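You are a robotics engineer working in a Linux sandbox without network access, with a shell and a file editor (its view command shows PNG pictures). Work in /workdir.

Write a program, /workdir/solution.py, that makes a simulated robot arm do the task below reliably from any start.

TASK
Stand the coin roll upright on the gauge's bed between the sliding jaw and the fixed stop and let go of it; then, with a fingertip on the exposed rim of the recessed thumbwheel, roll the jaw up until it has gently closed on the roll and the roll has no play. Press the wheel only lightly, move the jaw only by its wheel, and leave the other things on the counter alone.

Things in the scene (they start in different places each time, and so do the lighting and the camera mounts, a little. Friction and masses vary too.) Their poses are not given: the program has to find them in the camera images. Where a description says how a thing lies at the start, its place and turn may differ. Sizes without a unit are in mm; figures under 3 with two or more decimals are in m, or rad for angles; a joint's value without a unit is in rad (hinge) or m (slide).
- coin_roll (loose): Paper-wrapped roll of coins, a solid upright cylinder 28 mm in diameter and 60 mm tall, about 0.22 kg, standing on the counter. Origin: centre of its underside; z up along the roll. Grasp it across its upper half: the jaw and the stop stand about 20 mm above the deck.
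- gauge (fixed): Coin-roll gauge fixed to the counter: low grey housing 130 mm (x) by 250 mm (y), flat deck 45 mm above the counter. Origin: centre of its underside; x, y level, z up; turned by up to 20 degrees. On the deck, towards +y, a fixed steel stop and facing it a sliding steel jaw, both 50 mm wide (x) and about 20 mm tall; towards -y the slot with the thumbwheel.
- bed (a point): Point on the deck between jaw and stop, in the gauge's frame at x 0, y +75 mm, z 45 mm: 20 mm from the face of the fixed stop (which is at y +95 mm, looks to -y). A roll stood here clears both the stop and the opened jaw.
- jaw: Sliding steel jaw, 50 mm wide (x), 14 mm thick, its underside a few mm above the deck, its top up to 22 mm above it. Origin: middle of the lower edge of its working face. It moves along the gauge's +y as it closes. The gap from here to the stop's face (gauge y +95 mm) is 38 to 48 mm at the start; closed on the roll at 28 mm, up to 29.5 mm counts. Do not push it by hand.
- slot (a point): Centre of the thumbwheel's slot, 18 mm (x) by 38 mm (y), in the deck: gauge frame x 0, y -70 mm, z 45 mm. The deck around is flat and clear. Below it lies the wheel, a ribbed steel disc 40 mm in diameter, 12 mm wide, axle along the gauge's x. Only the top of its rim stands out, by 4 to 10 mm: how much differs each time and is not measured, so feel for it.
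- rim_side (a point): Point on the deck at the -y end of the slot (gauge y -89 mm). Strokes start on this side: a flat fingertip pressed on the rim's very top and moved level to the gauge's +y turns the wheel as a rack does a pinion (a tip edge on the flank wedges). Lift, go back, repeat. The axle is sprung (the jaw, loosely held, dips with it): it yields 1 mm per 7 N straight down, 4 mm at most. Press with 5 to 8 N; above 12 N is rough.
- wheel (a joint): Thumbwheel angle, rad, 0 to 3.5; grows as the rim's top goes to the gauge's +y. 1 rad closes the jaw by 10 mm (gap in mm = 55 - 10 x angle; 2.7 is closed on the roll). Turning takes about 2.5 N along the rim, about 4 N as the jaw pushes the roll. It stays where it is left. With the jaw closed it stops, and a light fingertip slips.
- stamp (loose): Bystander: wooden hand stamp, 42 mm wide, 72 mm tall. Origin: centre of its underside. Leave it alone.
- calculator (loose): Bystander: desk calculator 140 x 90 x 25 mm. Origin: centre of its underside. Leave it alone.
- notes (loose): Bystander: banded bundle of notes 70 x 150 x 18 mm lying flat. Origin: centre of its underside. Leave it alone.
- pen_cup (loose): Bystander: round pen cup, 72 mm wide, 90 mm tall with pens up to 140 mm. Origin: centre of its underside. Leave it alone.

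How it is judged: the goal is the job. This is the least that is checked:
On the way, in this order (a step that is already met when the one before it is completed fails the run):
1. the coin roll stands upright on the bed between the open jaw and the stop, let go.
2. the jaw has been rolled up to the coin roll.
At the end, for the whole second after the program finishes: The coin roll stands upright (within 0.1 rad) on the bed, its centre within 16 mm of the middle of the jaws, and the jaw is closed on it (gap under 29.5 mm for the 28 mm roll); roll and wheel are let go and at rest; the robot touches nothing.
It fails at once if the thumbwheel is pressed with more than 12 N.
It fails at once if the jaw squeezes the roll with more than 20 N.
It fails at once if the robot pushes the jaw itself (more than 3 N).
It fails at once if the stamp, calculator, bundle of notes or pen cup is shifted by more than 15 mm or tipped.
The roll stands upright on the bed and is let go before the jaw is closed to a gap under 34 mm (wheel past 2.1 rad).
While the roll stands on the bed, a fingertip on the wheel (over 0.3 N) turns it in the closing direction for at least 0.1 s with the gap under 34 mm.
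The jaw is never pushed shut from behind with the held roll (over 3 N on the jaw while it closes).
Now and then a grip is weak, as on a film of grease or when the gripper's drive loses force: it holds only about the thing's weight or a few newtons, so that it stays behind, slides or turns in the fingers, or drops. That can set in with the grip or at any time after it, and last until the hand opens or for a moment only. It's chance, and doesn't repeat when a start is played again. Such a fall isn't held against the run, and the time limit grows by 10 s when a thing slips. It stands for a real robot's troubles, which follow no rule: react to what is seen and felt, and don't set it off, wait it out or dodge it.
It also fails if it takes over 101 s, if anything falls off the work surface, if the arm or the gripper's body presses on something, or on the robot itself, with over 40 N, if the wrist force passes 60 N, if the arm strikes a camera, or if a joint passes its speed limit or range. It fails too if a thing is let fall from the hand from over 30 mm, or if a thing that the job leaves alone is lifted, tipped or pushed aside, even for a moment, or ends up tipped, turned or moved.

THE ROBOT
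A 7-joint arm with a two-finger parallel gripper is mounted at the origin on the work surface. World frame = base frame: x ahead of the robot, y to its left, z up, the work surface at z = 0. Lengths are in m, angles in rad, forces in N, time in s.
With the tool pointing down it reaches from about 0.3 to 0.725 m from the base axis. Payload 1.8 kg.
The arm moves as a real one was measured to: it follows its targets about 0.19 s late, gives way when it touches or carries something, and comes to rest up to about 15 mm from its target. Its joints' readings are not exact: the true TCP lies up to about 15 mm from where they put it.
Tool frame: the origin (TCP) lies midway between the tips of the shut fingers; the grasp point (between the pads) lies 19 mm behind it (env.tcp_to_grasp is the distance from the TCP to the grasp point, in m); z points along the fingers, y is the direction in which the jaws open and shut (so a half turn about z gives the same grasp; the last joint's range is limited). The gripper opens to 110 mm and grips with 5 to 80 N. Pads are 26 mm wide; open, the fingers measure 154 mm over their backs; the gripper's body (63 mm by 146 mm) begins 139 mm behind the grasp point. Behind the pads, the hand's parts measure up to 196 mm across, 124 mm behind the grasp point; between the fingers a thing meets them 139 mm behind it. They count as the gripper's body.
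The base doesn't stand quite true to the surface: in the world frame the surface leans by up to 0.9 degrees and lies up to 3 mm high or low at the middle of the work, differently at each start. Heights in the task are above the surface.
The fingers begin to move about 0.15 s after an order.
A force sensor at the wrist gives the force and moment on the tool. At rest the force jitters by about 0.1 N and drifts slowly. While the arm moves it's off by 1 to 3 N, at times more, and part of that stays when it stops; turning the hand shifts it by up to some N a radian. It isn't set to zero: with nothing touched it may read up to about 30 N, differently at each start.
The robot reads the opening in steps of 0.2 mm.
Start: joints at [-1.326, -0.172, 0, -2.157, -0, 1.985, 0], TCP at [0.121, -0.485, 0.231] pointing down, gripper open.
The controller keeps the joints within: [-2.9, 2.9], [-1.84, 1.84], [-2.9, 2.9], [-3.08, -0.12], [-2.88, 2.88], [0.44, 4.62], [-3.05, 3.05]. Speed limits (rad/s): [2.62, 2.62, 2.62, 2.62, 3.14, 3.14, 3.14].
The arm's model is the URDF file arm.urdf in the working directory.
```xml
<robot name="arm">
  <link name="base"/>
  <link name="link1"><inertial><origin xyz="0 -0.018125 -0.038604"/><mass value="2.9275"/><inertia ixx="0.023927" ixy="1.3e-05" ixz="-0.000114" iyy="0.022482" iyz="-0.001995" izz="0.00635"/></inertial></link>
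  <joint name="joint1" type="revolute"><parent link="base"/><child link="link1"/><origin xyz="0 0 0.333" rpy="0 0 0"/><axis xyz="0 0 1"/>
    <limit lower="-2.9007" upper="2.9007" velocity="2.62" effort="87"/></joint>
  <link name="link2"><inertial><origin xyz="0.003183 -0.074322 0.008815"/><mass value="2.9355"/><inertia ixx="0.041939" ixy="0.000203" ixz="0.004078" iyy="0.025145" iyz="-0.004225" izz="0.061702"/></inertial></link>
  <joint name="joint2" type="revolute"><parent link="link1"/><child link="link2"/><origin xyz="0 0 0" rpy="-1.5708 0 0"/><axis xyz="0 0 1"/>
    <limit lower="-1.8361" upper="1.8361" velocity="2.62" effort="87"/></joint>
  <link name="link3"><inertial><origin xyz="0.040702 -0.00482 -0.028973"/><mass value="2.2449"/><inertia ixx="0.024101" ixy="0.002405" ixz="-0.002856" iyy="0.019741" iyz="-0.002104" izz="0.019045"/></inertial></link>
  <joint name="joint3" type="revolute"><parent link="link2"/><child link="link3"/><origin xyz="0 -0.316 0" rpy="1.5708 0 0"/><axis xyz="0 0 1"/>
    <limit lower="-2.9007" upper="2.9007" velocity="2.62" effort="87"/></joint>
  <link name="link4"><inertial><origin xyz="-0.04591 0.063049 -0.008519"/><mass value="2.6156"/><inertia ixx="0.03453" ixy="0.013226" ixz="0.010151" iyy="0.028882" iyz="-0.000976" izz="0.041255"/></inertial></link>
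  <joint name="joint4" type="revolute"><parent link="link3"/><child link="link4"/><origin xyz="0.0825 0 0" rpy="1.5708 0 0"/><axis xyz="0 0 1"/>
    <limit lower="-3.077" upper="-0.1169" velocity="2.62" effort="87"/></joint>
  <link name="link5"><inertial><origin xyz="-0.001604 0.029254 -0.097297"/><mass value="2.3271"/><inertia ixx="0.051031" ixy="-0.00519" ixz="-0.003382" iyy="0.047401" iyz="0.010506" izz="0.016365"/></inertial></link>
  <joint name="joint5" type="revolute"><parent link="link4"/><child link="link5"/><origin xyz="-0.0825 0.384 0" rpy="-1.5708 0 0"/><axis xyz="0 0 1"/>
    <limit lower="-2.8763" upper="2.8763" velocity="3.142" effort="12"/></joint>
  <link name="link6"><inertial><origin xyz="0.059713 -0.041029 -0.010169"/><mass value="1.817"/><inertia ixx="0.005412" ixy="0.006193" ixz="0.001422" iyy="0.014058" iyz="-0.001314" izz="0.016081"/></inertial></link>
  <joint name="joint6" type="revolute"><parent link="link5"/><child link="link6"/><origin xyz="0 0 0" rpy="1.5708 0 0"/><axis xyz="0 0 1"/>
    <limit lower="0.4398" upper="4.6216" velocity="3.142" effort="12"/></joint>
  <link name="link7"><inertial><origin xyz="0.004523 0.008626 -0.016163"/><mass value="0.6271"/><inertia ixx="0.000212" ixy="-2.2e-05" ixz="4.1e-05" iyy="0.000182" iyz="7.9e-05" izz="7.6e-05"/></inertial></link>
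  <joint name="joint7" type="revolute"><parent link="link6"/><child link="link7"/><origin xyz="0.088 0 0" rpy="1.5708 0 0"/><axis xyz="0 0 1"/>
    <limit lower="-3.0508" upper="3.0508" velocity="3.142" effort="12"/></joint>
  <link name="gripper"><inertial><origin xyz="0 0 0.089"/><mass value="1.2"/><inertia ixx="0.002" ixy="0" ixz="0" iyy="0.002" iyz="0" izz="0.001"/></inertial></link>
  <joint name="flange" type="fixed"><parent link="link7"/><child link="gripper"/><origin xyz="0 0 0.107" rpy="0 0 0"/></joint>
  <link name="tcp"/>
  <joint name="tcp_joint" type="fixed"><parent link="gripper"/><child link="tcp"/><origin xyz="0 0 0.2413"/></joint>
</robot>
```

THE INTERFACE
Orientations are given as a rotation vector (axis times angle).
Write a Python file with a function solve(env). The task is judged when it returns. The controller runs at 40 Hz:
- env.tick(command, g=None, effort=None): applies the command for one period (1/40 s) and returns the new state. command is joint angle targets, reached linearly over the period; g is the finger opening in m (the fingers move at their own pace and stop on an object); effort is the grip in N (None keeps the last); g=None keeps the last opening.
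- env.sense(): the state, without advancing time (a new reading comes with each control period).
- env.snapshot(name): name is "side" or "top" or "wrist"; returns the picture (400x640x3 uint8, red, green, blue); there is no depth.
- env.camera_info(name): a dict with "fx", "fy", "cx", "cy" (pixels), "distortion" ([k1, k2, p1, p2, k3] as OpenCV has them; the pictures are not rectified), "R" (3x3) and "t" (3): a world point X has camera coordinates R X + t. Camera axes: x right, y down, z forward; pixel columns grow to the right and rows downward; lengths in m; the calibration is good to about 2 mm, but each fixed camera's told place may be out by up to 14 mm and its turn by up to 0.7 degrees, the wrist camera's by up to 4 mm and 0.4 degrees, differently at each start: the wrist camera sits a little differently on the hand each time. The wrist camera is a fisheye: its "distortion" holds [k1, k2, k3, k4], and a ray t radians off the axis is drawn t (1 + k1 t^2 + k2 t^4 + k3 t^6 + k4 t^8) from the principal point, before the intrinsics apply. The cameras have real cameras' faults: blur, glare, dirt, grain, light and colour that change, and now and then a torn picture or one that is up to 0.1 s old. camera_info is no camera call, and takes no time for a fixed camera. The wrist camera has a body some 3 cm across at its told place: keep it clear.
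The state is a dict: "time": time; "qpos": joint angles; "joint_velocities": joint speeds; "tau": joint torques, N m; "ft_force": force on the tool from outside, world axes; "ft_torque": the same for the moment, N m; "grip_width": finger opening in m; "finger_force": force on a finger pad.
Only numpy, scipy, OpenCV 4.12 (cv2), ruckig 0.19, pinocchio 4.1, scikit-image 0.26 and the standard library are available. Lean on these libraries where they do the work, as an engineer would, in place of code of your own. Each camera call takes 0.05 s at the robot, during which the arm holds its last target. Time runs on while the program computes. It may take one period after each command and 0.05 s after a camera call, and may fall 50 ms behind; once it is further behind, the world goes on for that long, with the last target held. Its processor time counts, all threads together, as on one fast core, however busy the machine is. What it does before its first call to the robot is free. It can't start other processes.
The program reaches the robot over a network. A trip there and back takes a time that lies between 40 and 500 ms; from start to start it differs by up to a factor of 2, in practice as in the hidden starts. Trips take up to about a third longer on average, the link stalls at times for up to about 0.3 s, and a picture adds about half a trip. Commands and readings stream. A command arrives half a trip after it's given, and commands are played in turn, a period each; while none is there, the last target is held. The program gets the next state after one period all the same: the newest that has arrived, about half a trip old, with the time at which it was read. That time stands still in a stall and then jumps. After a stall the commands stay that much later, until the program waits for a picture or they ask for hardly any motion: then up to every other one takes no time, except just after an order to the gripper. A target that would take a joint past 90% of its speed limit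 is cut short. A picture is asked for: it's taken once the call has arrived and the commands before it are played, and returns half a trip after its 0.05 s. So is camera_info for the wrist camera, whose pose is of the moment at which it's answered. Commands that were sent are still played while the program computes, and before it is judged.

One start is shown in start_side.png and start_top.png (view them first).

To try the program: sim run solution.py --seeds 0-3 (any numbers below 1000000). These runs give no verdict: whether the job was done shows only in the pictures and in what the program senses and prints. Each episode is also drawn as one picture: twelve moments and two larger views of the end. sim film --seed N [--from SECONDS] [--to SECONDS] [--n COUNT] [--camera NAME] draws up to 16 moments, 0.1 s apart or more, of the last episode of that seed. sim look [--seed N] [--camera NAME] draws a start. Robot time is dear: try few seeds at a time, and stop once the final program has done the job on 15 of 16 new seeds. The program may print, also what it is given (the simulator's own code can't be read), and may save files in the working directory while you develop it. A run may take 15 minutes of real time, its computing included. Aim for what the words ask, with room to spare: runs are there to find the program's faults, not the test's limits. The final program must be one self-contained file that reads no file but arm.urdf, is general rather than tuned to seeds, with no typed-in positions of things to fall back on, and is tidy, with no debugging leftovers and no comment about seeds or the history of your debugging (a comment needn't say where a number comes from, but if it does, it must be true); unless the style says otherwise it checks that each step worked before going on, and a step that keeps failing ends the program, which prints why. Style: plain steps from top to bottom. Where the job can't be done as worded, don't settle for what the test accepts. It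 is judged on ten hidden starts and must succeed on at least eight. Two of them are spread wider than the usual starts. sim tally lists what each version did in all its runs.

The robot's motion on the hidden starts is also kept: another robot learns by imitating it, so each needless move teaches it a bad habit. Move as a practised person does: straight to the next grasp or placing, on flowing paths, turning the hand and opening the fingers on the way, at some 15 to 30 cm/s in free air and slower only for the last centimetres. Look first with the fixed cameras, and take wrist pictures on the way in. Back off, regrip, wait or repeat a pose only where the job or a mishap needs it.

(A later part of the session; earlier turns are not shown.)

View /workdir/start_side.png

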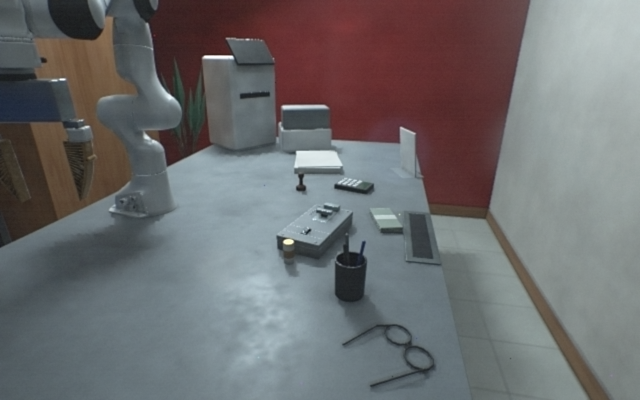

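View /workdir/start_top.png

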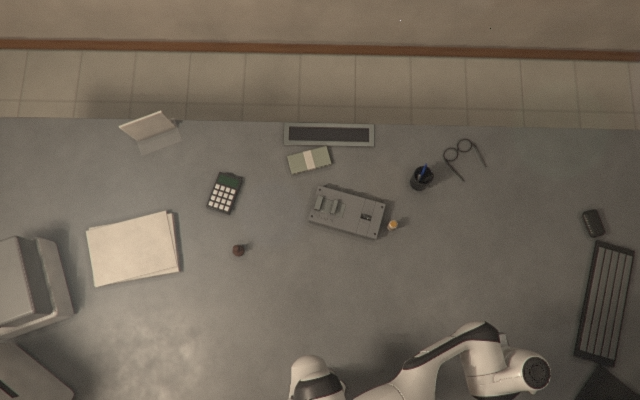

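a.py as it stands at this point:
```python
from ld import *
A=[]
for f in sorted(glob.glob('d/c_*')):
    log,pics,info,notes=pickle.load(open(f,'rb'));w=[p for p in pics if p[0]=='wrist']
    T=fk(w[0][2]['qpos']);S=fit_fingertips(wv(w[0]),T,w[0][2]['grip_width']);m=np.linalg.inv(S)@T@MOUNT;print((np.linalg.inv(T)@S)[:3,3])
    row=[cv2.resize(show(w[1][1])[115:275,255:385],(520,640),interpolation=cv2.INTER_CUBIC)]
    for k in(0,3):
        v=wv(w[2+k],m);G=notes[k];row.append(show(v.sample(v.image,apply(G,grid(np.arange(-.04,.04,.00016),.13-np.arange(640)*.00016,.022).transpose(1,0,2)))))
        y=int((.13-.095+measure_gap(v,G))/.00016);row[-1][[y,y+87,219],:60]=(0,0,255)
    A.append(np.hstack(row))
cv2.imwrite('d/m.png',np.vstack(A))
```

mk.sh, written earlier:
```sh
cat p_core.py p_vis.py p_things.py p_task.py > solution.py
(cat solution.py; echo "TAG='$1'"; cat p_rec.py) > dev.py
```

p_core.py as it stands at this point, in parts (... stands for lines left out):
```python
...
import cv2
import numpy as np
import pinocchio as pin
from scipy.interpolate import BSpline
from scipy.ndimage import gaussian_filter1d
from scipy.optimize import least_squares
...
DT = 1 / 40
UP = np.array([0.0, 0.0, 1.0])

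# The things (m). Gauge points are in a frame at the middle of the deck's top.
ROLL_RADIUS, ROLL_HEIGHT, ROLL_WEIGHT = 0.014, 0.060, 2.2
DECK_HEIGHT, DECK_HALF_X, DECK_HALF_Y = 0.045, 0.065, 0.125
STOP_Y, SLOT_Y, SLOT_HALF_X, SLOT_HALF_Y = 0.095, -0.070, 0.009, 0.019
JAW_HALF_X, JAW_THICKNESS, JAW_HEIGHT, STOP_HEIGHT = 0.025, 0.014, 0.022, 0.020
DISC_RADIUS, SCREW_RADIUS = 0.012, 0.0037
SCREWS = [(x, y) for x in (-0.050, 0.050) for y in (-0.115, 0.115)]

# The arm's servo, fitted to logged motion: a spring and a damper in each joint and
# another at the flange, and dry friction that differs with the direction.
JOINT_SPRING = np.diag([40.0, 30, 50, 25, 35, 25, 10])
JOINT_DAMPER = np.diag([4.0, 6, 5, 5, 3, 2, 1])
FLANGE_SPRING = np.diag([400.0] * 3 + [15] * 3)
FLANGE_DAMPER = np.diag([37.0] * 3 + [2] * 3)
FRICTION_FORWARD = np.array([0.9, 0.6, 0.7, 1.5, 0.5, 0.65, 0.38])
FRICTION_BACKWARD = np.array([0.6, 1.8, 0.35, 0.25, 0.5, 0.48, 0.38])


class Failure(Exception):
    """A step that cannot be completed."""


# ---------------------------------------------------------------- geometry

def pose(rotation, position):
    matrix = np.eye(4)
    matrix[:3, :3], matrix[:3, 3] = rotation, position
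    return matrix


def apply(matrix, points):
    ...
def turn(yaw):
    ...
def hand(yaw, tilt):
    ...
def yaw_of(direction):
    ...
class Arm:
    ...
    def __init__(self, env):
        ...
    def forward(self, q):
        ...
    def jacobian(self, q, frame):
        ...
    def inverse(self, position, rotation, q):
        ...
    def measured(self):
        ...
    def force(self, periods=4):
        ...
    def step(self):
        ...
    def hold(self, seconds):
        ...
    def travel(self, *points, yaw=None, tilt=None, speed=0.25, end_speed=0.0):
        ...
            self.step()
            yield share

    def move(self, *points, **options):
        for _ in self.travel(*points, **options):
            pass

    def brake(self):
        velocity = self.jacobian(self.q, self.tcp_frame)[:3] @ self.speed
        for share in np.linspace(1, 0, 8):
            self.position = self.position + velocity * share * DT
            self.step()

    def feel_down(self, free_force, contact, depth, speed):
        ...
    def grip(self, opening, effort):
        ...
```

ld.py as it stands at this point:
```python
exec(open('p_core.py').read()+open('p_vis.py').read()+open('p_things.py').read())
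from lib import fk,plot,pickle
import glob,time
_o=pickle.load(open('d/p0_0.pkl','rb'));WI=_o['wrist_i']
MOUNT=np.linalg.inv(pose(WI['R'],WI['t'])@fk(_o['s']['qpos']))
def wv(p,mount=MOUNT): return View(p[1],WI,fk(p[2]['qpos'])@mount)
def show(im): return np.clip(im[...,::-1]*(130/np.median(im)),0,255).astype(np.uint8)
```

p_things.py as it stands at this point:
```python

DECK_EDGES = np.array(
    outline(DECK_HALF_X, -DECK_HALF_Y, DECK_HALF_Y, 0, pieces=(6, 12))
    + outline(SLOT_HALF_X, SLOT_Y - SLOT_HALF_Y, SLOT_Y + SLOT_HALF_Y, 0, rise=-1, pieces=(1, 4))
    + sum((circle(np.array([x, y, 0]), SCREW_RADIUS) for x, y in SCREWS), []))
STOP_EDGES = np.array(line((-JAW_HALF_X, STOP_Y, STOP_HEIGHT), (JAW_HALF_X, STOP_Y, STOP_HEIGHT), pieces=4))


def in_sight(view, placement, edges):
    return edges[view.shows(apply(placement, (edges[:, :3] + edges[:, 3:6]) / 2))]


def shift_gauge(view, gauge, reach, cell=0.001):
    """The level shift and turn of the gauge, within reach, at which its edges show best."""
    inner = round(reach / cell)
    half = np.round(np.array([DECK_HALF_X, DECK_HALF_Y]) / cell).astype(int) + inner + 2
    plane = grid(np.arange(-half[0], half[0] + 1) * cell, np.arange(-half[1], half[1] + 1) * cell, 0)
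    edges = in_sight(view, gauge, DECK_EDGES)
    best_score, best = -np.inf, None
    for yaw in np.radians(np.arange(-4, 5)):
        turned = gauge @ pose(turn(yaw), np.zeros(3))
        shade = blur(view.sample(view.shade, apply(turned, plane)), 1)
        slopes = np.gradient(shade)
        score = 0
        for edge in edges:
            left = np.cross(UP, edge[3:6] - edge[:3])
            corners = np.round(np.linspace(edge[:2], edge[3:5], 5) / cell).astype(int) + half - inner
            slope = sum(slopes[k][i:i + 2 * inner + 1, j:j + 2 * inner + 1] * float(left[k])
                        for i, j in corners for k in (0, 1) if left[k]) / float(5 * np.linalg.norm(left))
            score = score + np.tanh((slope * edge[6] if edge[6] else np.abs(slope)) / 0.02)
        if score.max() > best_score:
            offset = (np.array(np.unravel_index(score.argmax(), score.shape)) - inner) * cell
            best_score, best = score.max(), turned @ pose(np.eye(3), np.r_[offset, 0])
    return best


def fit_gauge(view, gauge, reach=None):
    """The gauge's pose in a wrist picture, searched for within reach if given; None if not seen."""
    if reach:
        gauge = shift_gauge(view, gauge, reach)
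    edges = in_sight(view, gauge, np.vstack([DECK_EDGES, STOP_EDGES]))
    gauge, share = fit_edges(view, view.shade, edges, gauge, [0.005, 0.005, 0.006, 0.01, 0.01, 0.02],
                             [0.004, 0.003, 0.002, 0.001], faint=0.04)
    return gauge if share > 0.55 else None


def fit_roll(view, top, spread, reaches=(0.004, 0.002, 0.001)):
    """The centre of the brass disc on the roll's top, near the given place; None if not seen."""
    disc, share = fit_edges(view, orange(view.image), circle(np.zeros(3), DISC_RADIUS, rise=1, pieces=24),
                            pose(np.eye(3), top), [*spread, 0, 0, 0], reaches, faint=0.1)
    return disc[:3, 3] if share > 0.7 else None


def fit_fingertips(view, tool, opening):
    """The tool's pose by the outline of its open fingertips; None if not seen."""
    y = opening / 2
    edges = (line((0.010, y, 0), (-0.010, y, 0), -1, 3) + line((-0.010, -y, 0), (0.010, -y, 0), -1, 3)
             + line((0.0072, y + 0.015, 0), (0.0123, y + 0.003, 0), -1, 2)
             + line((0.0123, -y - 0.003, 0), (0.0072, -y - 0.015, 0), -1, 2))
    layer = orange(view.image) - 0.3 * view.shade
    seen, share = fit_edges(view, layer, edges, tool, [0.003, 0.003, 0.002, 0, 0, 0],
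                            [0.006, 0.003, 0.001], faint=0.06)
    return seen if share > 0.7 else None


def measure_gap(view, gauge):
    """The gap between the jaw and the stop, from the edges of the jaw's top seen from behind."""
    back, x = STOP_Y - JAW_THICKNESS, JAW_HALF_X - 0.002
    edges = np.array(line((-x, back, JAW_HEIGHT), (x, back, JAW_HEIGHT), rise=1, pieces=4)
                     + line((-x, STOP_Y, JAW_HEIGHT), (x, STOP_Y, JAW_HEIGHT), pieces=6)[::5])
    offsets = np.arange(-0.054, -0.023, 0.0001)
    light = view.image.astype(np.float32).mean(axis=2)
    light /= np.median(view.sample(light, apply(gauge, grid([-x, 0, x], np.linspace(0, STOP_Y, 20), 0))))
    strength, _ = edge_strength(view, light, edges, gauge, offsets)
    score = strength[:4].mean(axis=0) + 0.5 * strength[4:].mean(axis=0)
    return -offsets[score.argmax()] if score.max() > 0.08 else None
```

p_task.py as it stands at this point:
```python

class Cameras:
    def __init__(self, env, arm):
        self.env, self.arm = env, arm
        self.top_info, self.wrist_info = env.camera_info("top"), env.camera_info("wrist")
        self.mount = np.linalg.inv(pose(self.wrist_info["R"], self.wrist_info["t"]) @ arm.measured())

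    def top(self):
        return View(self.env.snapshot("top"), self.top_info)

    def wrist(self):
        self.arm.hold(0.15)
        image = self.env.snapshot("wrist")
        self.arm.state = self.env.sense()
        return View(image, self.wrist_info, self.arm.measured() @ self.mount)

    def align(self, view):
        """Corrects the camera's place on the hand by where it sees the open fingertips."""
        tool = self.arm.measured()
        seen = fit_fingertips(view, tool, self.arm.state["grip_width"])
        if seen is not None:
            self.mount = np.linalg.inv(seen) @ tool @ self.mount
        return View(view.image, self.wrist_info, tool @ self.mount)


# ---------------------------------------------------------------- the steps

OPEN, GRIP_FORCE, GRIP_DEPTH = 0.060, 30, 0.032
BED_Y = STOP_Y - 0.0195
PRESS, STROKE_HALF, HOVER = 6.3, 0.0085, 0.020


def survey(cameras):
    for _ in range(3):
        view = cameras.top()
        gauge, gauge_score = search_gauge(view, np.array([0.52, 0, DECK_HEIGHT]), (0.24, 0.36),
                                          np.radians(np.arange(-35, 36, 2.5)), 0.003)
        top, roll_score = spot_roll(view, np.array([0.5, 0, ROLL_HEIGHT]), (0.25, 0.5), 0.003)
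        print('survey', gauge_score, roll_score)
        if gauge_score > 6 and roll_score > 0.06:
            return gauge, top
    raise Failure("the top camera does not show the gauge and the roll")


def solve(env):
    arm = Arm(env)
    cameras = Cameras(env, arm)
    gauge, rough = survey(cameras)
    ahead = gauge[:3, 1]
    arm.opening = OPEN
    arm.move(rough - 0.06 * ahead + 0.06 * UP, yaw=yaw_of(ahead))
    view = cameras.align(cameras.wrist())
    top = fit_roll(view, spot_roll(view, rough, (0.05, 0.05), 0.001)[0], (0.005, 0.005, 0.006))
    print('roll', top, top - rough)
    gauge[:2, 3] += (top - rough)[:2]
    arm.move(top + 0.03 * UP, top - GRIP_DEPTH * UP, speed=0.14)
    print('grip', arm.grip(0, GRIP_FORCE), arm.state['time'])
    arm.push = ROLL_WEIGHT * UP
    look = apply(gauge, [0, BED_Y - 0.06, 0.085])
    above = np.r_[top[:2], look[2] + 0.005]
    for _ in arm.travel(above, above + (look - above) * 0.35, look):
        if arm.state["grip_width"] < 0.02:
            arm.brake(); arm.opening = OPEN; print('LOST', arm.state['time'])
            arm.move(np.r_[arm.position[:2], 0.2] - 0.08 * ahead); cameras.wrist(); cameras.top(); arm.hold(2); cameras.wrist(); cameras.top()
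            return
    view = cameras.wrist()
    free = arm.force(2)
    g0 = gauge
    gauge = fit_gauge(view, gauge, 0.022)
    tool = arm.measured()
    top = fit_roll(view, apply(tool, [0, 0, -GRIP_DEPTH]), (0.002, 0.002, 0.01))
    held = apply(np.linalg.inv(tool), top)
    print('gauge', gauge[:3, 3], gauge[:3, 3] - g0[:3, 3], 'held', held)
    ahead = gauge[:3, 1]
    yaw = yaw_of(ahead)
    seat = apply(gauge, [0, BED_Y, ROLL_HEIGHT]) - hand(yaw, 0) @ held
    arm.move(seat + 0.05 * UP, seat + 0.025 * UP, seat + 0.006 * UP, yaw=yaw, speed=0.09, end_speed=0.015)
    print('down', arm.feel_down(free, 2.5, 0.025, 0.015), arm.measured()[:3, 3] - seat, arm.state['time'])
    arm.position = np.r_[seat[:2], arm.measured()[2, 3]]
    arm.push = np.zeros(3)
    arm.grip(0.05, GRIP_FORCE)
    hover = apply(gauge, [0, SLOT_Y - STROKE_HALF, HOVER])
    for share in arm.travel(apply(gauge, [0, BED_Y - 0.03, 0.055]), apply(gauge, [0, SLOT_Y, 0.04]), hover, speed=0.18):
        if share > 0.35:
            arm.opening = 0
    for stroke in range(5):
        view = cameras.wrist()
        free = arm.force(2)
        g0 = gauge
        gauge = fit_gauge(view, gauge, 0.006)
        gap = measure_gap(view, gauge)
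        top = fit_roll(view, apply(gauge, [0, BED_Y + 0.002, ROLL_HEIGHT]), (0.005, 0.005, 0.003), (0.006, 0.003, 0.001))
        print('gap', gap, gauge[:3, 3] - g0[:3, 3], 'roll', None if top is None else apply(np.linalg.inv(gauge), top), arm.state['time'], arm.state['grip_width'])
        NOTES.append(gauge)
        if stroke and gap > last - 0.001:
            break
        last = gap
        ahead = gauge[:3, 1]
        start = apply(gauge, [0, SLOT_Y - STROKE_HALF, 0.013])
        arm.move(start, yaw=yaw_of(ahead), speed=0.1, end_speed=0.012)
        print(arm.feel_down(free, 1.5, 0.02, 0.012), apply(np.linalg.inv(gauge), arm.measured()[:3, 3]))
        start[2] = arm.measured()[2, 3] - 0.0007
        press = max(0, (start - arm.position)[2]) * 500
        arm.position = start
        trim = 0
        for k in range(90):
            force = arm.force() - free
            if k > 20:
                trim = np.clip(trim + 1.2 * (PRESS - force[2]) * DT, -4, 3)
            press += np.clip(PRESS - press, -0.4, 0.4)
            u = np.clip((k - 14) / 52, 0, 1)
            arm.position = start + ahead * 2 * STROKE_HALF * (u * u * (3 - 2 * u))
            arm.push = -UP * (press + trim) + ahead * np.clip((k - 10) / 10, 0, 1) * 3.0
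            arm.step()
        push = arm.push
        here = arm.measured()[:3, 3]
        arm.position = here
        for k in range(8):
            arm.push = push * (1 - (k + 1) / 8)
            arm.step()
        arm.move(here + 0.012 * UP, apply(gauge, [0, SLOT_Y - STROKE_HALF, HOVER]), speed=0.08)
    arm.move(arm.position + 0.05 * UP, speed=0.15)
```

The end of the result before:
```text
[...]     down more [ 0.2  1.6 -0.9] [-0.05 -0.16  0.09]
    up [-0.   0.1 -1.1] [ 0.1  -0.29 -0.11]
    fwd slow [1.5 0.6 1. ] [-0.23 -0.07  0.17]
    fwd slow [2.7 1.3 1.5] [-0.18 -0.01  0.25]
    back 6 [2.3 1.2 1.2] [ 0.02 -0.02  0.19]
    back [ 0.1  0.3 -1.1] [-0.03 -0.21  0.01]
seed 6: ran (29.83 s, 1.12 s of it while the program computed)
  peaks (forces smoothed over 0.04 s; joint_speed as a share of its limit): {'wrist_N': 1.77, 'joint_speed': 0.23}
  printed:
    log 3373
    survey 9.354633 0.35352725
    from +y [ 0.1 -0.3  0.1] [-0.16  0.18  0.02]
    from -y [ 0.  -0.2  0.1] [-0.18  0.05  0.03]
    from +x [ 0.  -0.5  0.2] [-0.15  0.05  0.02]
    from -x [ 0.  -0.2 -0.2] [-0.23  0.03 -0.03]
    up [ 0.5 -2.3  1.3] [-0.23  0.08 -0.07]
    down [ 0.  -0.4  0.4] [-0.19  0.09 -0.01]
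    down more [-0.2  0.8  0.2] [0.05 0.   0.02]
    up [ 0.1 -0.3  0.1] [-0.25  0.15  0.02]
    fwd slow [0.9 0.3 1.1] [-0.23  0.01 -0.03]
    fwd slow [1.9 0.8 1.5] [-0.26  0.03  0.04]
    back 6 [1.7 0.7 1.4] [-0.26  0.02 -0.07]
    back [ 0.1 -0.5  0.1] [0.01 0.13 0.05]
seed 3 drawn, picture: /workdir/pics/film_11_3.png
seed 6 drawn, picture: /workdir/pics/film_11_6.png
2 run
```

```bash
cd /workdir; cat > obs.py <<'E'
from ld import *
O={}
for f in sorted(glob.glob('d/[bce]_*')):
    log,pics,info,notes=pickle.load(open(f,'rb'));w=[p for p in pics if p[0]=='wrist'];key=f[4:-4]
    top=View(pics[0][1],info['top']);G0,_=search_gauge(top,np.array([.52,0,.045]),(.24,.36),np.radians(np.arange(-35,36,2.5)),.003)
    G=None
    ws={'b':w[3:]+w[1:3],'c':w[1:4],'e':w}[f[2]]
    for p in ws:
        v=wv(p);E=in_sight(v,G0,DECK_EDGES)
        if len(E)<35:continue
        g=fit_gauge(v,G0,.035) if G is None else fit_gauge(v,G,.012)
        if g is None:continue
        if G is None:G=g
        E=in_sight(v,g,np.vstack([DECK_EDGES,STOP_EDGES]))
        g,s=fit_edges(v,v.shade,E,g,[.01,.01,.01,.05,.05,.05],[.002,.001,.001],.04)
        O.setdefault(key,[]).append((p[2]['qpos'],np.linalg.inv(v.placement)@g,(E[:,:3]+E[:,3:6]).mean(0)/2,f[2]))
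pickle.dump(O,open('d/obs.pkl','wb'));print({k:len(v) for k,v in O.items()})
E
python3 obs.py; cat > a.py <<'E'
from ld import *
np.set_printoptions(precision=1,suppress=True,linewidth=200)
O=pickle.load(open('d/obs.pkl','rb'))
def res(ob,dq,cam,g):
    m=MOUNT@pose(pin.exp3(cam[3:]),cam[:3]);out=[]
    for q,CG,c,_ in ob:
        d=np.linalg.inv(g)@fk(q+dq)@m@CG;out.append(np.r_[(apply(d,c)-c)/[3e-4,3e-4,8e-4],pin.log3(d[:3,:3])/[.004,.004,.002]])
    return np.array(out)
def gg(ob,x):
    G=fk(ob[0][0])@MOUNT@ob[0][1];return pose(pin.exp3(np.r_[x[3:5],0])@turn(yaw_of(G[:3,0])+x[5]),np.r_[G[:2,3],.045]+x[:3])
def one(ob,x,dq0): return np.r_[res(ob,dq0+x[:7],x[7:13],gg(ob,x[13:])).ravel(),x[7:10]/.002,x[10:13]/.004,x[15]/.002,x[16:18]/.008]
for k,ob in O.items():
    r=least_squares(lambda x:np.r_[one(ob,x,0),x[:7]/.02],np.zeros(19));print(k,len(ob),r.x[:7]*1e3,r.x[7:13]*1e3,r.x[15:18]*1e3,round(r.cost,1))
for sd in(.003,):
  def allr(x): return np.r_[np.hstack([np.r_[one(ob,x[7+19*i:26+19*i],x[:7]),x[7+19*i:14+19*i]/sd] for i,ob in enumerate(O.values())]),x[:7]/.03]
  r=least_squares(allr,np.zeros(7+19*len(O)));print('common',r.x[:7]*1e3,r.cost);print(r.x[7:].reshape(-1,19)*1e3)
  for i,ob in enumerate(O.values()):x=r.x[7+19*i:26+19*i];print(res(ob,r.x[:7]+x[:7],x[7:13],gg(ob,x[13:])).std(0))
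E
python3 a.py
```

```text
{'10065': 4, '4018': 17, '766': 5, '980': 3, '3373': 11}
10065 4 [ -0.   20.4 -64.    4.9   2.9 -24.5  21. ] [ 0.2  0.7 -4.2  1.9 12.7  3.8] [ -4.2 -17.   17.1] 142.5
4018 17 [-0.  11.5 10.9  0.4 30.7 -4.7 -8.2] [-0.  -0.2 -2.  -6.9 -0.8 -0.5] [-1.9 14.8 -6.2] 89.0
766 5 [  0.   11.9 -10.5  11.4  21.8  -8.1  -2.1] [-0.1  0.1 -0.7  1.9 -1.  -0.3] [-0.7  9.  -3.9] 15.5
980 3 [  0.    5.6   0.4   7.5  23.  -21.2  -5.6] [ 0.   0.2 -1.1 -0.5 -0.5 -0.3] [-1.1  9.6 -9.2] 11.7
3373 11 [  0.   -1.2 -17.5 -10.9  21.8  -2.3   2.6] [-0.  -0.2  1.1 -0.1  1.   0.4] [ 1.1  6.8 12.6] 16.1
common [  0.   13.2 -19.6   6.5  21.  -13.    1.2] 305.3518027314448
[[  0.    3.5  -5.8  -2.4  -4.1  -1.2   0.6   0.2   0.3  -2.   -5.7  11.3   3.7  -4.3 -11.7  -2.1 -10.7   1.7 -40.8]
 [  0.    0.3   4.4  -0.3   3.7   0.2   0.3   0.3  -0.1  -2.1  -1.4   4.1   1.4  -1.6   0.7  -2.   11.9  -4.  -30.2]
 [  0.   -1.6   0.2   3.2   0.2   2.5  -0.3  -0.1   0.2  -1.1   2.9   0.4  -0.5   0.9  -4.2  -1.1   8.   -2.  -31.9]
 [  0.   -1.    1.3  -0.9  -0.2  -2.9  -0.8  -0.    0.7  -3.1   0.9  -0.6  -1.7  -5.   -1.9  -3.2   9.4  -5.4 -30. ]
 [ -0.   -1.1  -0.3   0.5   0.6   1.3   0.3  -0.   -0.1   0.4  -0.    3.6   1.4  -2.2  -7.5   0.4   6.3  14.9 -31.7]]
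[1.3 2.6 3.  0.6 7.2 2.2]
[0.5 1.  0.9 2.  2.  1. ]
[0.1 0.8 0.7 1.2 1.7 0.3]
[0.1 0.2 0.5 1.4 2.  0.3]
[0.2 0.6 0.5 0.8 1.  0.4]
```

```bash
cd /workdir; cat > a.py <<'E'
exec(open('a0.py').read()) if False else None
from ld import *
np.set_printoptions(precision=1,suppress=True,linewidth=200)
O=pickle.load(open('d/obs.pkl','rb'))
for k,ob in O.items():
    print(k)
    for q,CG,c,t in ob:
        T=fk(q);g=T@MOUNT@CG;print(t,apply(np.linalg.inv(g),T[:3,3])*1e3,apply(g,[0,.03,0])*1e3,pin.log3(g[:3,:3]@turn(-yaw_of(g[:3,0])))*1e3,np.round(yaw_of(g[:3,0])*1e3,1))
E
python3 a.py
```

```text
10065
b [-22.9 -90.3  82. ] [581.3 -18.8  46. ] [-9.3 14.1  0.1] -283.3
b [-21.8 -72.   32.2] [581.8 -16.6  46.6] [-5.7 12.7  0. ] -280.9
b [  80.4 -235.7   61.4] [579.2 -22.1  51.7] [-21.3 -45.2  -0.2] -294.5
b [  77.2 -188.8   27.6] [580.9 -19.5  51.3] [-20.3 -34.9  -0.2] -292.7
4018
b [ -1.9 -99.7  81.8] [560.  -47.9  45.2] [-17.1 -14.2  -0.1] 64.3
b [ -2.8 -81.8  34.3] [560.  -45.   44.5] [ -4.  -10.9  -0. ] 67.6
b [ -80.2 -330.4   79.8] [553.1 -46.4  40.2] [ 4.5  6.8 -0. ] 65.3
b [ -82.6 -281.8   33.6] [553.9 -45.8  39.6] [-31.7  16.3   0.3] 71.0
c [  3.6 -78.8  18.4] [560.7 -44.9  46.2] [-11.7 -21.2  -0.1] 68.3
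c [  0.8 -77.6  18.1] [560.7 -44.8  46.4] [-11.6 -25.9  -0.2] 67.3
e [ -2.8 -73.3  56.3] [560.5 -46.2  46.5] [ -7.4 -19.1  -0.1] 66.1
e [  1.2 -68.8  59.5] [560.6 -46.   45. ] [ -1.7 -12.9  -0. ] 65.2
e [  0.6 -67.9  59. ] [560.6 -45.9  45.2] [ -9.  -17.5  -0.1] 66.6
e [  0.4 -68.6  59.3] [560.6 -46.   45.2] [ -6.  -17.7  -0.1] 66.3
e [  1.7 -67.8  59.4] [560.6 -46.1  45.1] [ -1.  -17.1  -0. ] 65.1
e [  1.2 -66.7 109.4] [560.5 -47.9  45. ] [ -9.8 -11.7  -0.1] 65.4
e [  2.  -67.5  59.8] [560.4 -46.   44.8] [  2.7 -22.6   0. ] 63.1
e [  0.3 -69.6  23.8] [560.5 -44.4  44.9] [ -6.6 -11.7  -0. ] 68.1
e [  1.9 -67.7  60.1] [560.5 -46.1  45.2] [ -0.1 -22.2  -0. ] 63.4
e [ -1.  -28.8  56.8] [561.9 -45.5  47.4] [-12.  -17.1  -0.1] 67.9
e [  1.7 -68.7  59.3] [560.5 -45.9  45. ] [ -3.8 -19.2  -0. ] 65.2
766
b [  5.7 -79.2  85.3] [557.8 112.5  44.1] [-10.6 -21.   -0.1] -281.0
b [  5.8 -62.2  34.4] [557.5 114.7  44.9] [-11.4 -10.5  -0.1] -277.7
c [-3.6 14.4 83.5] [559.8 112.4  46.5] [ 4.5 -6.1  0. ] -279.9
c [  3.2 -76.5  20. ] [557.2 115.5  44.7] [-10.  -14.6  -0. ] -277.9
c [ -0.  -74.1  19.5] [557.1 115.2  45. ] [ -7.6 -17.4  -0. ] -277.8
980
b [ -8.8 -92.8  88.1] [530.2  -2.8  42. ] [ -4.  -17.9  -0. ] -147.8
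b [ -7.6 -76.4  36.8] [530.   -0.3  43. ] [-12.2 -36.4  -0.1] -146.2
b [  -8.8 -284.    42.7] [525.4  -1.8  36.8] [-19.1 -14.   -0.1] -146.1
3373
e [ -7.1 -64.5  53.3] [645.3  -1.2  50.2] [-3.2 -4.6 -0. ] -83.4
e [ -1.3 -68.1  56.6] [645.4  -1.5  50.3] [-5.9  9.2  0. ] -82.1
e [ -1.2 -67.   56.4] [645.3  -1.3  50.2] [-8.2  2.4  0. ] -82.3
e [ -1.3 -67.4  56.4] [645.3  -1.7  50.4] [-6.3  2.8  0. ] -82.4
e [ -1.2 -67.3  56.6] [645.5  -1.4  49.9] [-7.9  9.4  0. ] -81.9
e [ -1.2 -66.2 105.1] [645.6  -3.4  51.4] [-12.2   5.8   0. ] -84.3
e [ -1.3 -67.1  56. ] [645.4  -1.5  50.5] [-8.7  6.9  0. ] -82.4
e [ -0.5 -67.8  21.9] [645.1  -0.4  50.4] [-0.3 -1.3 -0. ] -83.1
e [ -0.9 -67.3  56.5] [645.4  -1.4  50.2] [-8.9  7.1  0. ] -82.6
e [ -2.  -28.   55.5] [646.3  -0.9  51.3] [-10.4   1.2   0. ] -83.2
e [ -1.  -67.2  57.2] [645.4  -1.7  50.3] [-1.   6.8  0. ] -82.0
```

```bash
cd /workdir; cat > a.py <<'E'
from ld import *
np.set_printoptions(precision=1,suppress=True,linewidth=200)
def layers(im):
    f=im.astype(np.float32);g=f/np.median(f[::4,::4],axis=(0,1))
    return dict(log=orange(im),rb=(g[...,0]-g[...,2])*.5,nb=-g[...,2]*.5,nrm=(g[...,0]-g[...,2])/(g[...,0]+g[...,2]+.1)*2,sq=np.sqrt(g[...,0])-np.sqrt(g[...,2]))
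def fr(v,top):
    o={}
    for n,L in layers(v.image).items():
        d,s=fit_edges(v,L,circle(np.zeros(3),.012,1,24),pose(np.eye(3),top),[.01,.01,.05,0,0,0],(.002,.001,.001),.1);o[n]=round((d[2,3]-top[2])*1e3,1)
    return o
for f in sorted(glob.glob('d/c_*')):
    log,pics,info,notes=pickle.load(open(f,'rb'));w=[p for p in pics if p[0]=='wrist']
    T=fk(w[0][2]['qpos']);S=fit_fingertips(wv(w[0]),T,w[0][2]['grip_width']);m=np.linalg.inv(S)@T@MOUNT
    for k in(0,3):
        v=wv(w[2+k],m);top=fit_roll(v,apply(notes[k],[0,.073+k*.0027,.06]),(.005,.005,1e-5));print('bed',apply(np.linalg.inv(notes[k]),top)*1e3,fr(v,top))
    v=wv(w[1],m);T=fk(w[1][2]['qpos']);top=fit_roll(v,apply(T,[0.003,0,-.034]),(.005,.005,1e-5));print('hand',fr(v,top))
    hs=np.arange(0,.07,.001);P=top+T[:3,0]*.014-hs[:,None]*UP;print(v.sample(orange(v.image),P[None])[0]*10)
for f in sorted(glob.glob('d/b_*')):
    log,pics,info,notes=pickle.load(open(f,'rb'));r=notes[0][1]
    v=wv(pics[2]);c,s=spot_roll(v,r,(.05,.05),.001)
    for k in(2,3):
        v=wv(pics[k]);c=fit_roll(v,c,(.005,.005,1e-5));print(f,k,fr(v,c))
E
python3 a.py
```

```text
bed [-0.7 71.3 60. ] {'log': np.float64(-4.4), 'rb': np.float64(-2.5), 'nb': np.float64(-2.1), 'nrm': np.float64(-3.9), 'sq': np.float64(-3.5)}
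bed [-0.1 81.  60. ] {'log': np.float64(-4.5), 'rb': np.float64(-2.4), 'nb': np.float64(-2.2), 'nrm': np.float64(-3.7), 'sq': np.float64(-3.6)}
hand {'log': np.float64(3.9), 'rb': np.float64(5.6), 'nb': np.float64(8.4), 'nrm': np.float64(5.2), 'sq': np.float64(3.8)}
[1.  0.9 0.7 0.7 0.6 0.6 0.6 0.6 0.6 0.6 0.6 0.6 0.7 0.7 0.9 1.1 1.2 1.8 2.5 3.1 3.6 4.3 4.9 5.3 5.6 5.8 6.  6.1 6.1 6.2 6.1 6.1 6.1 5.9 5.7 5.4 5.  4.1 3.3 2.5 2.  1.7 1.4 1.1 1.  0.9 0.8 0.7 0.6
 0.5 0.5 0.4 0.4 0.4 0.4 0.4 0.3 0.3 0.2 0.1 0.1 0.1 0.1 0.1 0.1 0.1 0.1 0.2 0.2 0.2]
bed [ 1.5 72.9 60. ] {'log': np.float64(8.8), 'rb': np.float64(6.6), 'nb': np.float64(12.8), 'nrm': np.float64(9.1), 'sq': np.float64(7.9)}
bed [ 2.2 80.7 60. ] {'log': np.float64(11.1), 'rb': np.float64(9.5), 'nb': np.float64(3.2), 'nrm': np.float64(11.3), 'sq': np.float64(10.4)}
hand {'log': np.float64(0.5), 'rb': np.float64(2.0), 'nb': np.float64(3.0), 'nrm': np.float64(1.0), 'sq': np.float64(0.7)}
[ 0.6  0.4  0.3  0.3  0.2  0.2  0.2  0.2  0.3  0.3  0.3  0.3  0.3  0.4  0.6  0.8  1.2  1.8  2.5  3.1  3.6  4.1  4.5  4.7  4.8  5.   5.   5.   5.   5.1  5.1  5.2  5.1  4.8  4.6  4.4  4.1  3.7  3.4
  2.9  2.2  1.6  1.   0.8  0.6  0.5  0.3  0.3  0.3  0.2  0.2  0.1  0.1  0.  -0.  -0.  -0.  -0.  -0.  -0.  -0.1 -0.1 -0.1 -0.1 -0.1 -0.2 -0.2 -0.2 -0.2 -0.2]
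d/b_10065.pkl 2 {'log': np.float64(2.8), 'rb': np.float64(1.4), 'nb': np.float64(6.2), 'nrm': np.float64(3.8), 'sq': np.float64(2.2)}
d/b_10065.pkl 3 {'log': np.float64(0.5), 'rb': np.float64(3.8), 'nb': np.float64(9.9), 'nrm': np.float64(2.2), 'sq': np.float64(3.5)}
d/b_4018.pkl 2 {'log': np.float64(-3.5), 'rb': np.float64(-0.7), 'nb': np.float64(1.2), 'nrm': np.float64(-2.5), 'sq': np.float64(-2.9)}
d/b_4018.pkl 3 {'log': np.float64(-1.5), 'rb': np.float64(2.2), 'nb': np.float64(3.5), 'nrm': np.float64(-0.4), 'sq': np.float64(-0.2)}
d/b_766.pkl 2 {'log': np.float64(-0.7), 'rb': np.float64(2.0), 'nb': np.float64(0.1), 'nrm': np.float64(0.2), 'sq': np.float64(0.0)}
d/b_766.pkl 3 {'log': np.float64(2.0), 'rb': np.float64(3.7), 'nb': np.float64(2.5), 'nrm': np.float64(2.7), 'sq': np.float64(2.5)}
d/b_980.pkl 2 {'log': np.float64(-2.3), 'rb': np.float64(-1.3), 'nb': np.float64(-0.5), 'nrm': np.float64(-1.6), 'sq': np.float64(-1.6)}
d/b_980.pkl 3 {'log': np.float64(4.7), 'rb': np.float64(2.0), 'nb': np.float64(4.2), 'nrm': np.float64(5.4), 'sq': np.float64(4.3)}
```

```bash
cd /workdir; python3 - <<'E'
s=open('p_core.py').read()
s=s.replace('''    def brake(self):''','''    def blend(self, position, push, seconds):
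        """Changes the wanted position and the push evenly over the given time."""
        count = round(seconds / DT)
        for self.position, self.push in zip(np.linspace(self.position, position, count + 1)[1:],
                                            np.linspace(self.push, push, count + 1)[1:]):
            self.step()

    def brake(self):''')
s=s.replace('''class Failure(Exception):
    """A step that cannot be completed."""
''','''class Failure(Exception):
    """A step that cannot be completed."""


class Mishap(Exception):
    """The roll is not where it should be and has to be fetched again."""
''')
s=s.replace("DISC_RADIUS, SCREW_RADIUS = 0.012, 0.0037","DISC_RADIUS, BAND_HALF, SCREW_RADIUS = 0.012, 0.010, 0.0037")
open('p_core.py','w').write(s)
s=open('p_things.py').read()
s=s.replace('''def fit_fingertips(''','''def fit_held_roll(view, tool, depth):
    """The pose of the roll's foot in the fingers, by its disc and its paper band; None if not seen."""
    edges = circle(ROLL_HEIGHT * UP, DISC_RADIUS, rise=1, pieces=24)
    for side in (-1, 1):
        band = circle((ROLL_HEIGHT / 2 + side * BAND_HALF) * UP, ROLL_RADIUS, rise=-side, pieces=36)
        edges += band[-4:] + band[:5]
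    layer, best_share, best = orange(view.image), 0.65, None
    for slid in (0, 0.01, 0.02):
        foot = pose(turn(yaw_of(tool[:3, 0])), apply(tool, [0, 0, ROLL_HEIGHT - depth + slid]))
        foot, share = fit_edges(view, layer, edges, foot, [0.004, 0.002, 0.006, 0, 0.04, 0],
                                [0.005, 0.002, 0.001], faint=0.08)
        if share > best_share:
            best_share, best = share + 0.1, foot
    return best


def fit_fingertips(''')
open('p_things.py','w').write(s)
E
cat > a.py <<'E'
from ld import *
np.set_printoptions(precision=1,suppress=True,linewidth=200)
for f in sorted(glob.glob('d/c_*')):
    log,pics,info,notes=pickle.load(open(f,'rb'));w=[p for p in pics if p[0]=='wrist']
    T=fk(w[0][2]['qpos']);S=fit_fingertips(wv(w[0]),T,w[0][2]['grip_width']);m=np.linalg.inv(S)@T@MOUNT
    v=wv(w[1],m);T=fk(w[1][2]['qpos'])
    for d in(.032,.042,.052,.06):
        t=time.time();F=fit_held_roll(v,T,d);print(d,(np.linalg.inv(T)@F)[:3,3]*1e3,(np.linalg.inv(T)@F)[:3,2]*1e3,time.time()-t)
E
python3 a.py
python3 - <<'E'
s=open('/workdir/p_task.py').read()
s=s[:s.index('# ---------------------------------------------------------------- the steps')]+'''# ---------------------------------------------------------------- the steps

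OPEN = 0.060            # finger opening around the roll
EMPTY = 0.018           # fingers closed further than this hold no roll
GRIP_FORCE = 30
GRIP_DEPTH = 0.032      # how far below the roll's top the fingertips reach
CARRY_HEIGHT = 0.082    # fingertips over the deck: even a roll that has slid clears the jaw
BED_Y = STOP_Y - 0.018  # a little nearer the stop than the jaw, which must not be touched
PRESS, FIRM_PRESS, WHEEL_DRAG = 6.5, 7.6, 3.0
WHEEL_RATIO = 2         # travel of the rim for each of the jaw
LONGEST_STROKE = 0.018  # keeps the rim's top well inside the fingertips' 26 mm edge
OVERRUN = 0.005         # extra stroke, in which the fingertips slip on the stopped wheel


def survey(cameras):
    """The gauge's pose and the top of the roll, roughly, from the top camera."""
    for _ in range(3):
        view = cameras.top()
        gauge, gauge_score = search_gauge(view, np.array([0.52, 0, DECK_HEIGHT]), (0.24, 0.36),
                                          np.radians(np.arange(-35, 36, 2.5)), 0.003)
        top, roll_score = spot_roll(view, np.array([0.5, 0, ROLL_HEIGHT]), (0.25, 0.5), 0.003)
        if gauge_score > 6 and roll_score > 0.06:
            return gauge, top
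    raise Failure("the top camera does not show the gauge and the roll")


def approach_roll(arm, cameras, gauge, rough):
    """Stops short of the standing roll with the fingers open and measures its top."""
    ahead = gauge[:3, 1]
    arm.opening = OPEN
    for short, above in ((0.06, 0.06), (0.10, 0.09), (0.14, 0.12)):
        arm.move(rough - short * ahead + above * UP, yaw=yaw_of(ahead), tilt=0)
        view = cameras.align(cameras.wrist())
        top = fit_roll(view, spot_roll(view, rough, (short, short), 0.001)[0], (0.005, 0.005, 0.005))
        if top is not None:
            return top
    raise Failure("the wrist camera does not show the roll")


def descend(arm, *points, **options):
    """A move down that gives up if the fingers come upon something."""
    free = arm.force()
    for _ in arm.travel(*points, **options):
        if arm.force()[2] - free[2] > 8:
            arm.brake()
            return False
    return True


def grasp(arm, top):
    if not descend(arm, top + 0.03 * UP, top - GRIP_DEPTH * UP, speed=0.15):
        raise Mishap("the fingers met something on the way down")
    if not EMPTY < arm.grip(0, GRIP_FORCE) < 2 * ROLL_RADIUS + 0.004:
        raise Mishap("the fingers did not close on the roll")


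def carry(arm, *points, **options):
    """A move with the roll in the fingers."""
    arm.push = ROLL_WEIGHT * UP
    for _ in arm.travel(*points, **options):
        if arm.state["grip_width"] < EMPTY:
            arm.push = np.zeros(3)
            arm.brake()
            raise Mishap("the roll slipped out of the fingers")


def carry_to_bed(arm, cameras, gauge):
    """Brings the roll to just short of the bed; returns the gauge's and the held roll's pose."""
    short = apply(gauge, [0, BED_Y - 0.03, CARRY_HEIGHT])
    above = np.r_[arm.position[:2], short[2] + 0.005]
    carry(arm, above, above + 0.35 * (short - above), short)
    for _ in range(3):
        view, tool = cameras.wrist(), arm.measured()
        seen, foot = fit_gauge(view, gauge, reach=0.025), fit_held_roll(view, tool, GRIP_DEPTH)
        if arm.state["grip_width"] < EMPTY:
            raise Mishap("the roll slipped out of the fingers")
        if seen is not None and foot is not None:
            return seen, foot
    raise Mishap("the wrist camera does not show the gauge and the held roll")


def let_go(arm):
    arm.blend(np.r_[arm.position[:2], arm.measured()[2, 3]], np.zeros(3), 0.15)
    arm.grip(OPEN, GRIP_FORCE)


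def stand_on_bed(arm, gauge, foot):
    """Lowers the roll between jaw and stop until the deck is felt, and lets go."""
    ahead, free = gauge[:3, 1], arm.force(2)
    lean = np.arcsin(foot[:3, 2] @ ahead)
    yaw, tilt = yaw_of(ahead), lean if abs(lean) > 0.04 else 0.0
    held = apply(np.linalg.inv(arm.measured()), foot[:3, 3])
    seat = apply(gauge, [0, BED_Y, 0]) - hand(yaw, tilt) @ held
    print('held', held, lean)
    over = np.r_[seat[:2], max(arm.position[2] - 0.005, seat[2] + 0.03)]
    if not descend(arm, over, seat + 0.02 * UP, seat + 0.006 * UP, yaw=yaw, tilt=tilt, speed=0.09, end_speed=0.015):
        raise Mishap("the roll came upon something above the bed")
    if not arm.feel_down(free, contact=2.5, depth=0.022, speed=0.015):
        raise Mishap("the roll was not felt to reach the bed")
    print('seat', arm.measured()[:3, 3] - seat)
    if arm.measured()[2, 3] - seat[2] > 0.012:
        raise Mishap("the roll came upon something above the bed")
    let_go(arm)


def on_bed(gauge, top):
    x, y, _ = apply(np.linalg.inv(gauge), top)
    return abs(x) < 0.011 and STOP_Y - 0.036 < y < STOP_Y - ROLL_RADIUS + 0.003


def go_to_wheel(arm, gauge):
    """Draws back from the roll and shuts the fingers on the way to the wheel."""
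    points = apply(gauge, [[0, BED_Y - 0.03, 0.055], [0, SLOT_Y, 0.04], [0, SLOT_Y - LONGEST_STROKE / 2, 0.02]])
    for _ in arm.travel(*points, yaw=yaw_of(gauge[:3, 1]), tilt=0, speed=0.2):
        if apply(np.linalg.inv(gauge), arm.position)[1] < BED_Y - 0.045:
            arm.opening = 0


def inspect(cameras, gauge):
    """From over the wheel: the gauge's pose and the jaw's gap, with the roll seen to stand in it."""
    for _ in range(3):
        view = cameras.wrist()
        seen = fit_gauge(view, gauge, reach=0.008)
        if seen is None:
            continue
        gap = measure_gap(view, seen)
        rough = spot_roll(view, apply(seen, [0, BED_Y, ROLL_HEIGHT]), (0.02, 0.02), 0.001)[0]
        top = fit_roll(view, rough, (0.005, 0.005, 0.0005))
        print('inspect', gap, None if top is None else apply(np.linalg.inv(seen), top), cameras.arm.state['time'])
        if gap is not None and top is not None and on_bed(seen, top):
            return seen, gap
    raise Mishap("the roll is not seen standing between the jaw and the stop")


def stroke(arm, gauge, length, press, rim):
    """Rolls the rim on by length, lifts and goes back. rim is the height of its top, felt anew."""
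    ahead, free = gauge[:3, 1], arm.force(2)
    start = apply(gauge, [0, SLOT_Y - length / 2, rim + 0.003])
    arm.move(start, yaw=yaw_of(ahead), speed=0.1, end_speed=0.012)
    if not arm.feel_down(free, contact=1.5, depth=0.022, speed=0.012):
        raise Failure("the fingertips do not feel the wheel")
    start[2] = arm.measured()[2, 3]
    rim = apply(np.linalg.inv(gauge), start)[2]
    start[2] -= 0.0007
    arm.blend(start, -press * UP, 0.3)

    trim, seconds = 0.0, 0.6 + length / 0.025
    for now in np.arange(0, seconds + 0.45, DT):
        pressed = arm.force()[2] - free[2]
        if now > 0.3:
            trim = np.clip(trim + (1.2 if pressed < 9 else 4) * (press - pressed) * DT, -5, 2.5)
        share = np.clip((now - 0.1) / seconds, 0, 1)
        arm.position = start + ahead * length * share ** 2 * (3 - 2 * share)
        arm.push = -UP * (press + trim) + ahead * WHEEL_DRAG * min(1, now / 0.25)
        arm.step()

    arm.blend(arm.position + 0.001 * UP, np.zeros(3), 0.25)
    arm.move(arm.position + 0.009 * UP, apply(gauge, [0, SLOT_Y - length / 2, rim + 0.007]), speed=0.1)
    print('stroke', length, rim, trim)
    return rim


def close_jaw(arm, cameras, gauge, gap):
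    """Strokes the wheel until the jaw is at the roll and stays behind the fingertips."""
    rim, press, idle = 0.010, PRESS, 0
    for _ in range(8):
        needed = WHEEL_RATIO * max(0, gap - 2 * ROLL_RADIUS) + OVERRUN
        length = min(LONGEST_STROKE, needed / np.ceil(needed / LONGEST_STROKE - 0.1) + 0.002)
        rim = stroke(arm, gauge, length, press, rim)
        before = gap
        gauge, gap = inspect(cameras, gauge)
        slipped = length - WHEEL_RATIO * (before - gap)
        if gap < 2 * ROLL_RADIUS + 0.0013 and slipped > 0.003:
            return gap
        if slipped > length / 2:
            press, idle = FIRM_PRESS, idle + 1
        if idle == 3:
            break
    raise Failure(f"the jaw does not close further than a gap of {gap * 1000:.1f} mm")


def find_again(arm, cameras, gauge):
    arm.opening = OPEN
    arm.move(np.r_[arm.position[:2], 0.2] - 0.15 * gauge[:3, 1]); cameras.wrist(); NOTES.append(gauge)
    arm.move(arm.position + 0.07 * gauge[:3, 1] - 0.07 * UP); cameras.wrist(); cameras.env.snapshot('side')
    arm.move(arm.position + 0.13 * gauge[:3, 1]); cameras.wrist()
    raise Failure('x')


def do_job(arm, cameras):
    gauge, rough = survey(cameras)
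    top = approach_roll(arm, cameras, gauge, rough)
    gauge[:2, 3] += (top - rough)[:2]  # the top camera is off by much the same for both
    for _ in range(4):
        try:
            if not on_bed(gauge, top):
                grasp(arm, top)
                gauge, foot = carry_to_bed(arm, cameras, gauge)
                stand_on_bed(arm, gauge, foot)
            go_to_wheel(arm, gauge)
            gauge, gap = inspect(cameras, gauge)
            break
        except Mishap as mishap:
            print("trying again:", mishap)
            top = find_again(arm, cameras, gauge)
    else:
        raise Failure("the roll could not be stood on the bed")
    gap = close_jaw(arm, cameras, gauge, gap)
    arm.move(arm.position + 0.04 * UP, speed=0.15)
    print(f"done: the jaw is closed on the roll, gap measured at {gap * 1000:.1f} mm")


def solve(env):
    arm = Arm(env)
    try:
        do_job(arm, Cameras(env, arm))
    except (Failure, Mishap) as reason:
        print("stopped:", reason)
'''
open('/workdir/p_task.py','w').write(s)
E
cat > p_drop.py <<'E'

_tick=_Env.tick
def _t(s,c,g=None,effort=None):
    st=s.__dict__.setdefault('st',dict(n=None,key=int(abs(s.e.sense()['ft_force'][0])*1000)))
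    if st['n'] is None and g==0 and .02<s.e.sense()['grip_width']<.03:st['n']=0;st['at']=DROP(st['key']);print('drop at',st['at'])
    if st['n'] is not None:
        st['n']+=1
        if st['at']<=st['n']<st['at']+7:g=.04
    return _tick(s,c,g,effort)
_Env.tick=_t
E
sh mk.sh f; (cat p_drop.py; echo "DROP=lambda k:30+k%18") >> dev.py; sim run dev.py --seeds 7-9
```

```text
0.032 [ 2.5 -0.  23.7] [  20.2   -0.9 -999.8] 0.0854482650756836
0.042 [ 2.6 -0.  23.3] [  21.1   -0.9 -999.8] 0.08226180076599121
0.052 [ 2.6 -0.  23.3] [  21.1   -0.9 -999.8] 0.08472609519958496
0.06 [ 2.5 -0.  23.4] [  21.5   -0.9 -999.8] 0.08581900596618652
0.032 [ 3.  -0.3 26.9] [    8.3     1.2 -1000. ] 0.12941193580627441
0.042 [ 3.2 -0.3 25.8] [  10.     1.2 -999.9] 0.12937307357788086
0.052 [ 3.2 -0.3 25.8] [  10.     1.2 -999.9] 0.14026093482971191
0.06 [ 3.  -0.3 26.5] [    9.9     1.2 -1000. ] 0.14852690696716309
seed 7: ran (13.94 s, 0.14 s of it while the program computed)
  peaks (forces smoothed over 0.04 s; joint_speed as a share of its limit): {'wrist_N': 3.71, 'joint_speed': 0.38}
  printed:
    log 1592
    drop at 38
    trying again: the roll slipped out of the fingers
    stopped: x
seed 8: ran (13.22 s, 0.07 s of it while the program computed)
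  peaks (forces smoothed over 0.04 s; joint_speed as a share of its limit): {'wrist_N': 3.59, 'joint_speed': 0.36}
  printed:
    log 28
    drop at 30
    trying again: the roll slipped out of the fingers
    stopped: x
seed 9: ran (14.42 s, 0.12 s of it while the program computed)
  peaks (forces smoothed over 0.04 s; joint_speed as a share of its limit): {'wrist_N': 3.22, 'joint_speed': 0.4}
  printed:
    log 4832
    drop at 34
    trying again: the roll slipped out of the fingers
    stopped: x
seed 7 drawn, picture: /workdir/pics/film_14_7.png
seed 8 drawn, picture: /workdir/pics/film_14_8.png
seed 9 drawn, picture: /workdir/pics/film_14_9.png
3 run
```

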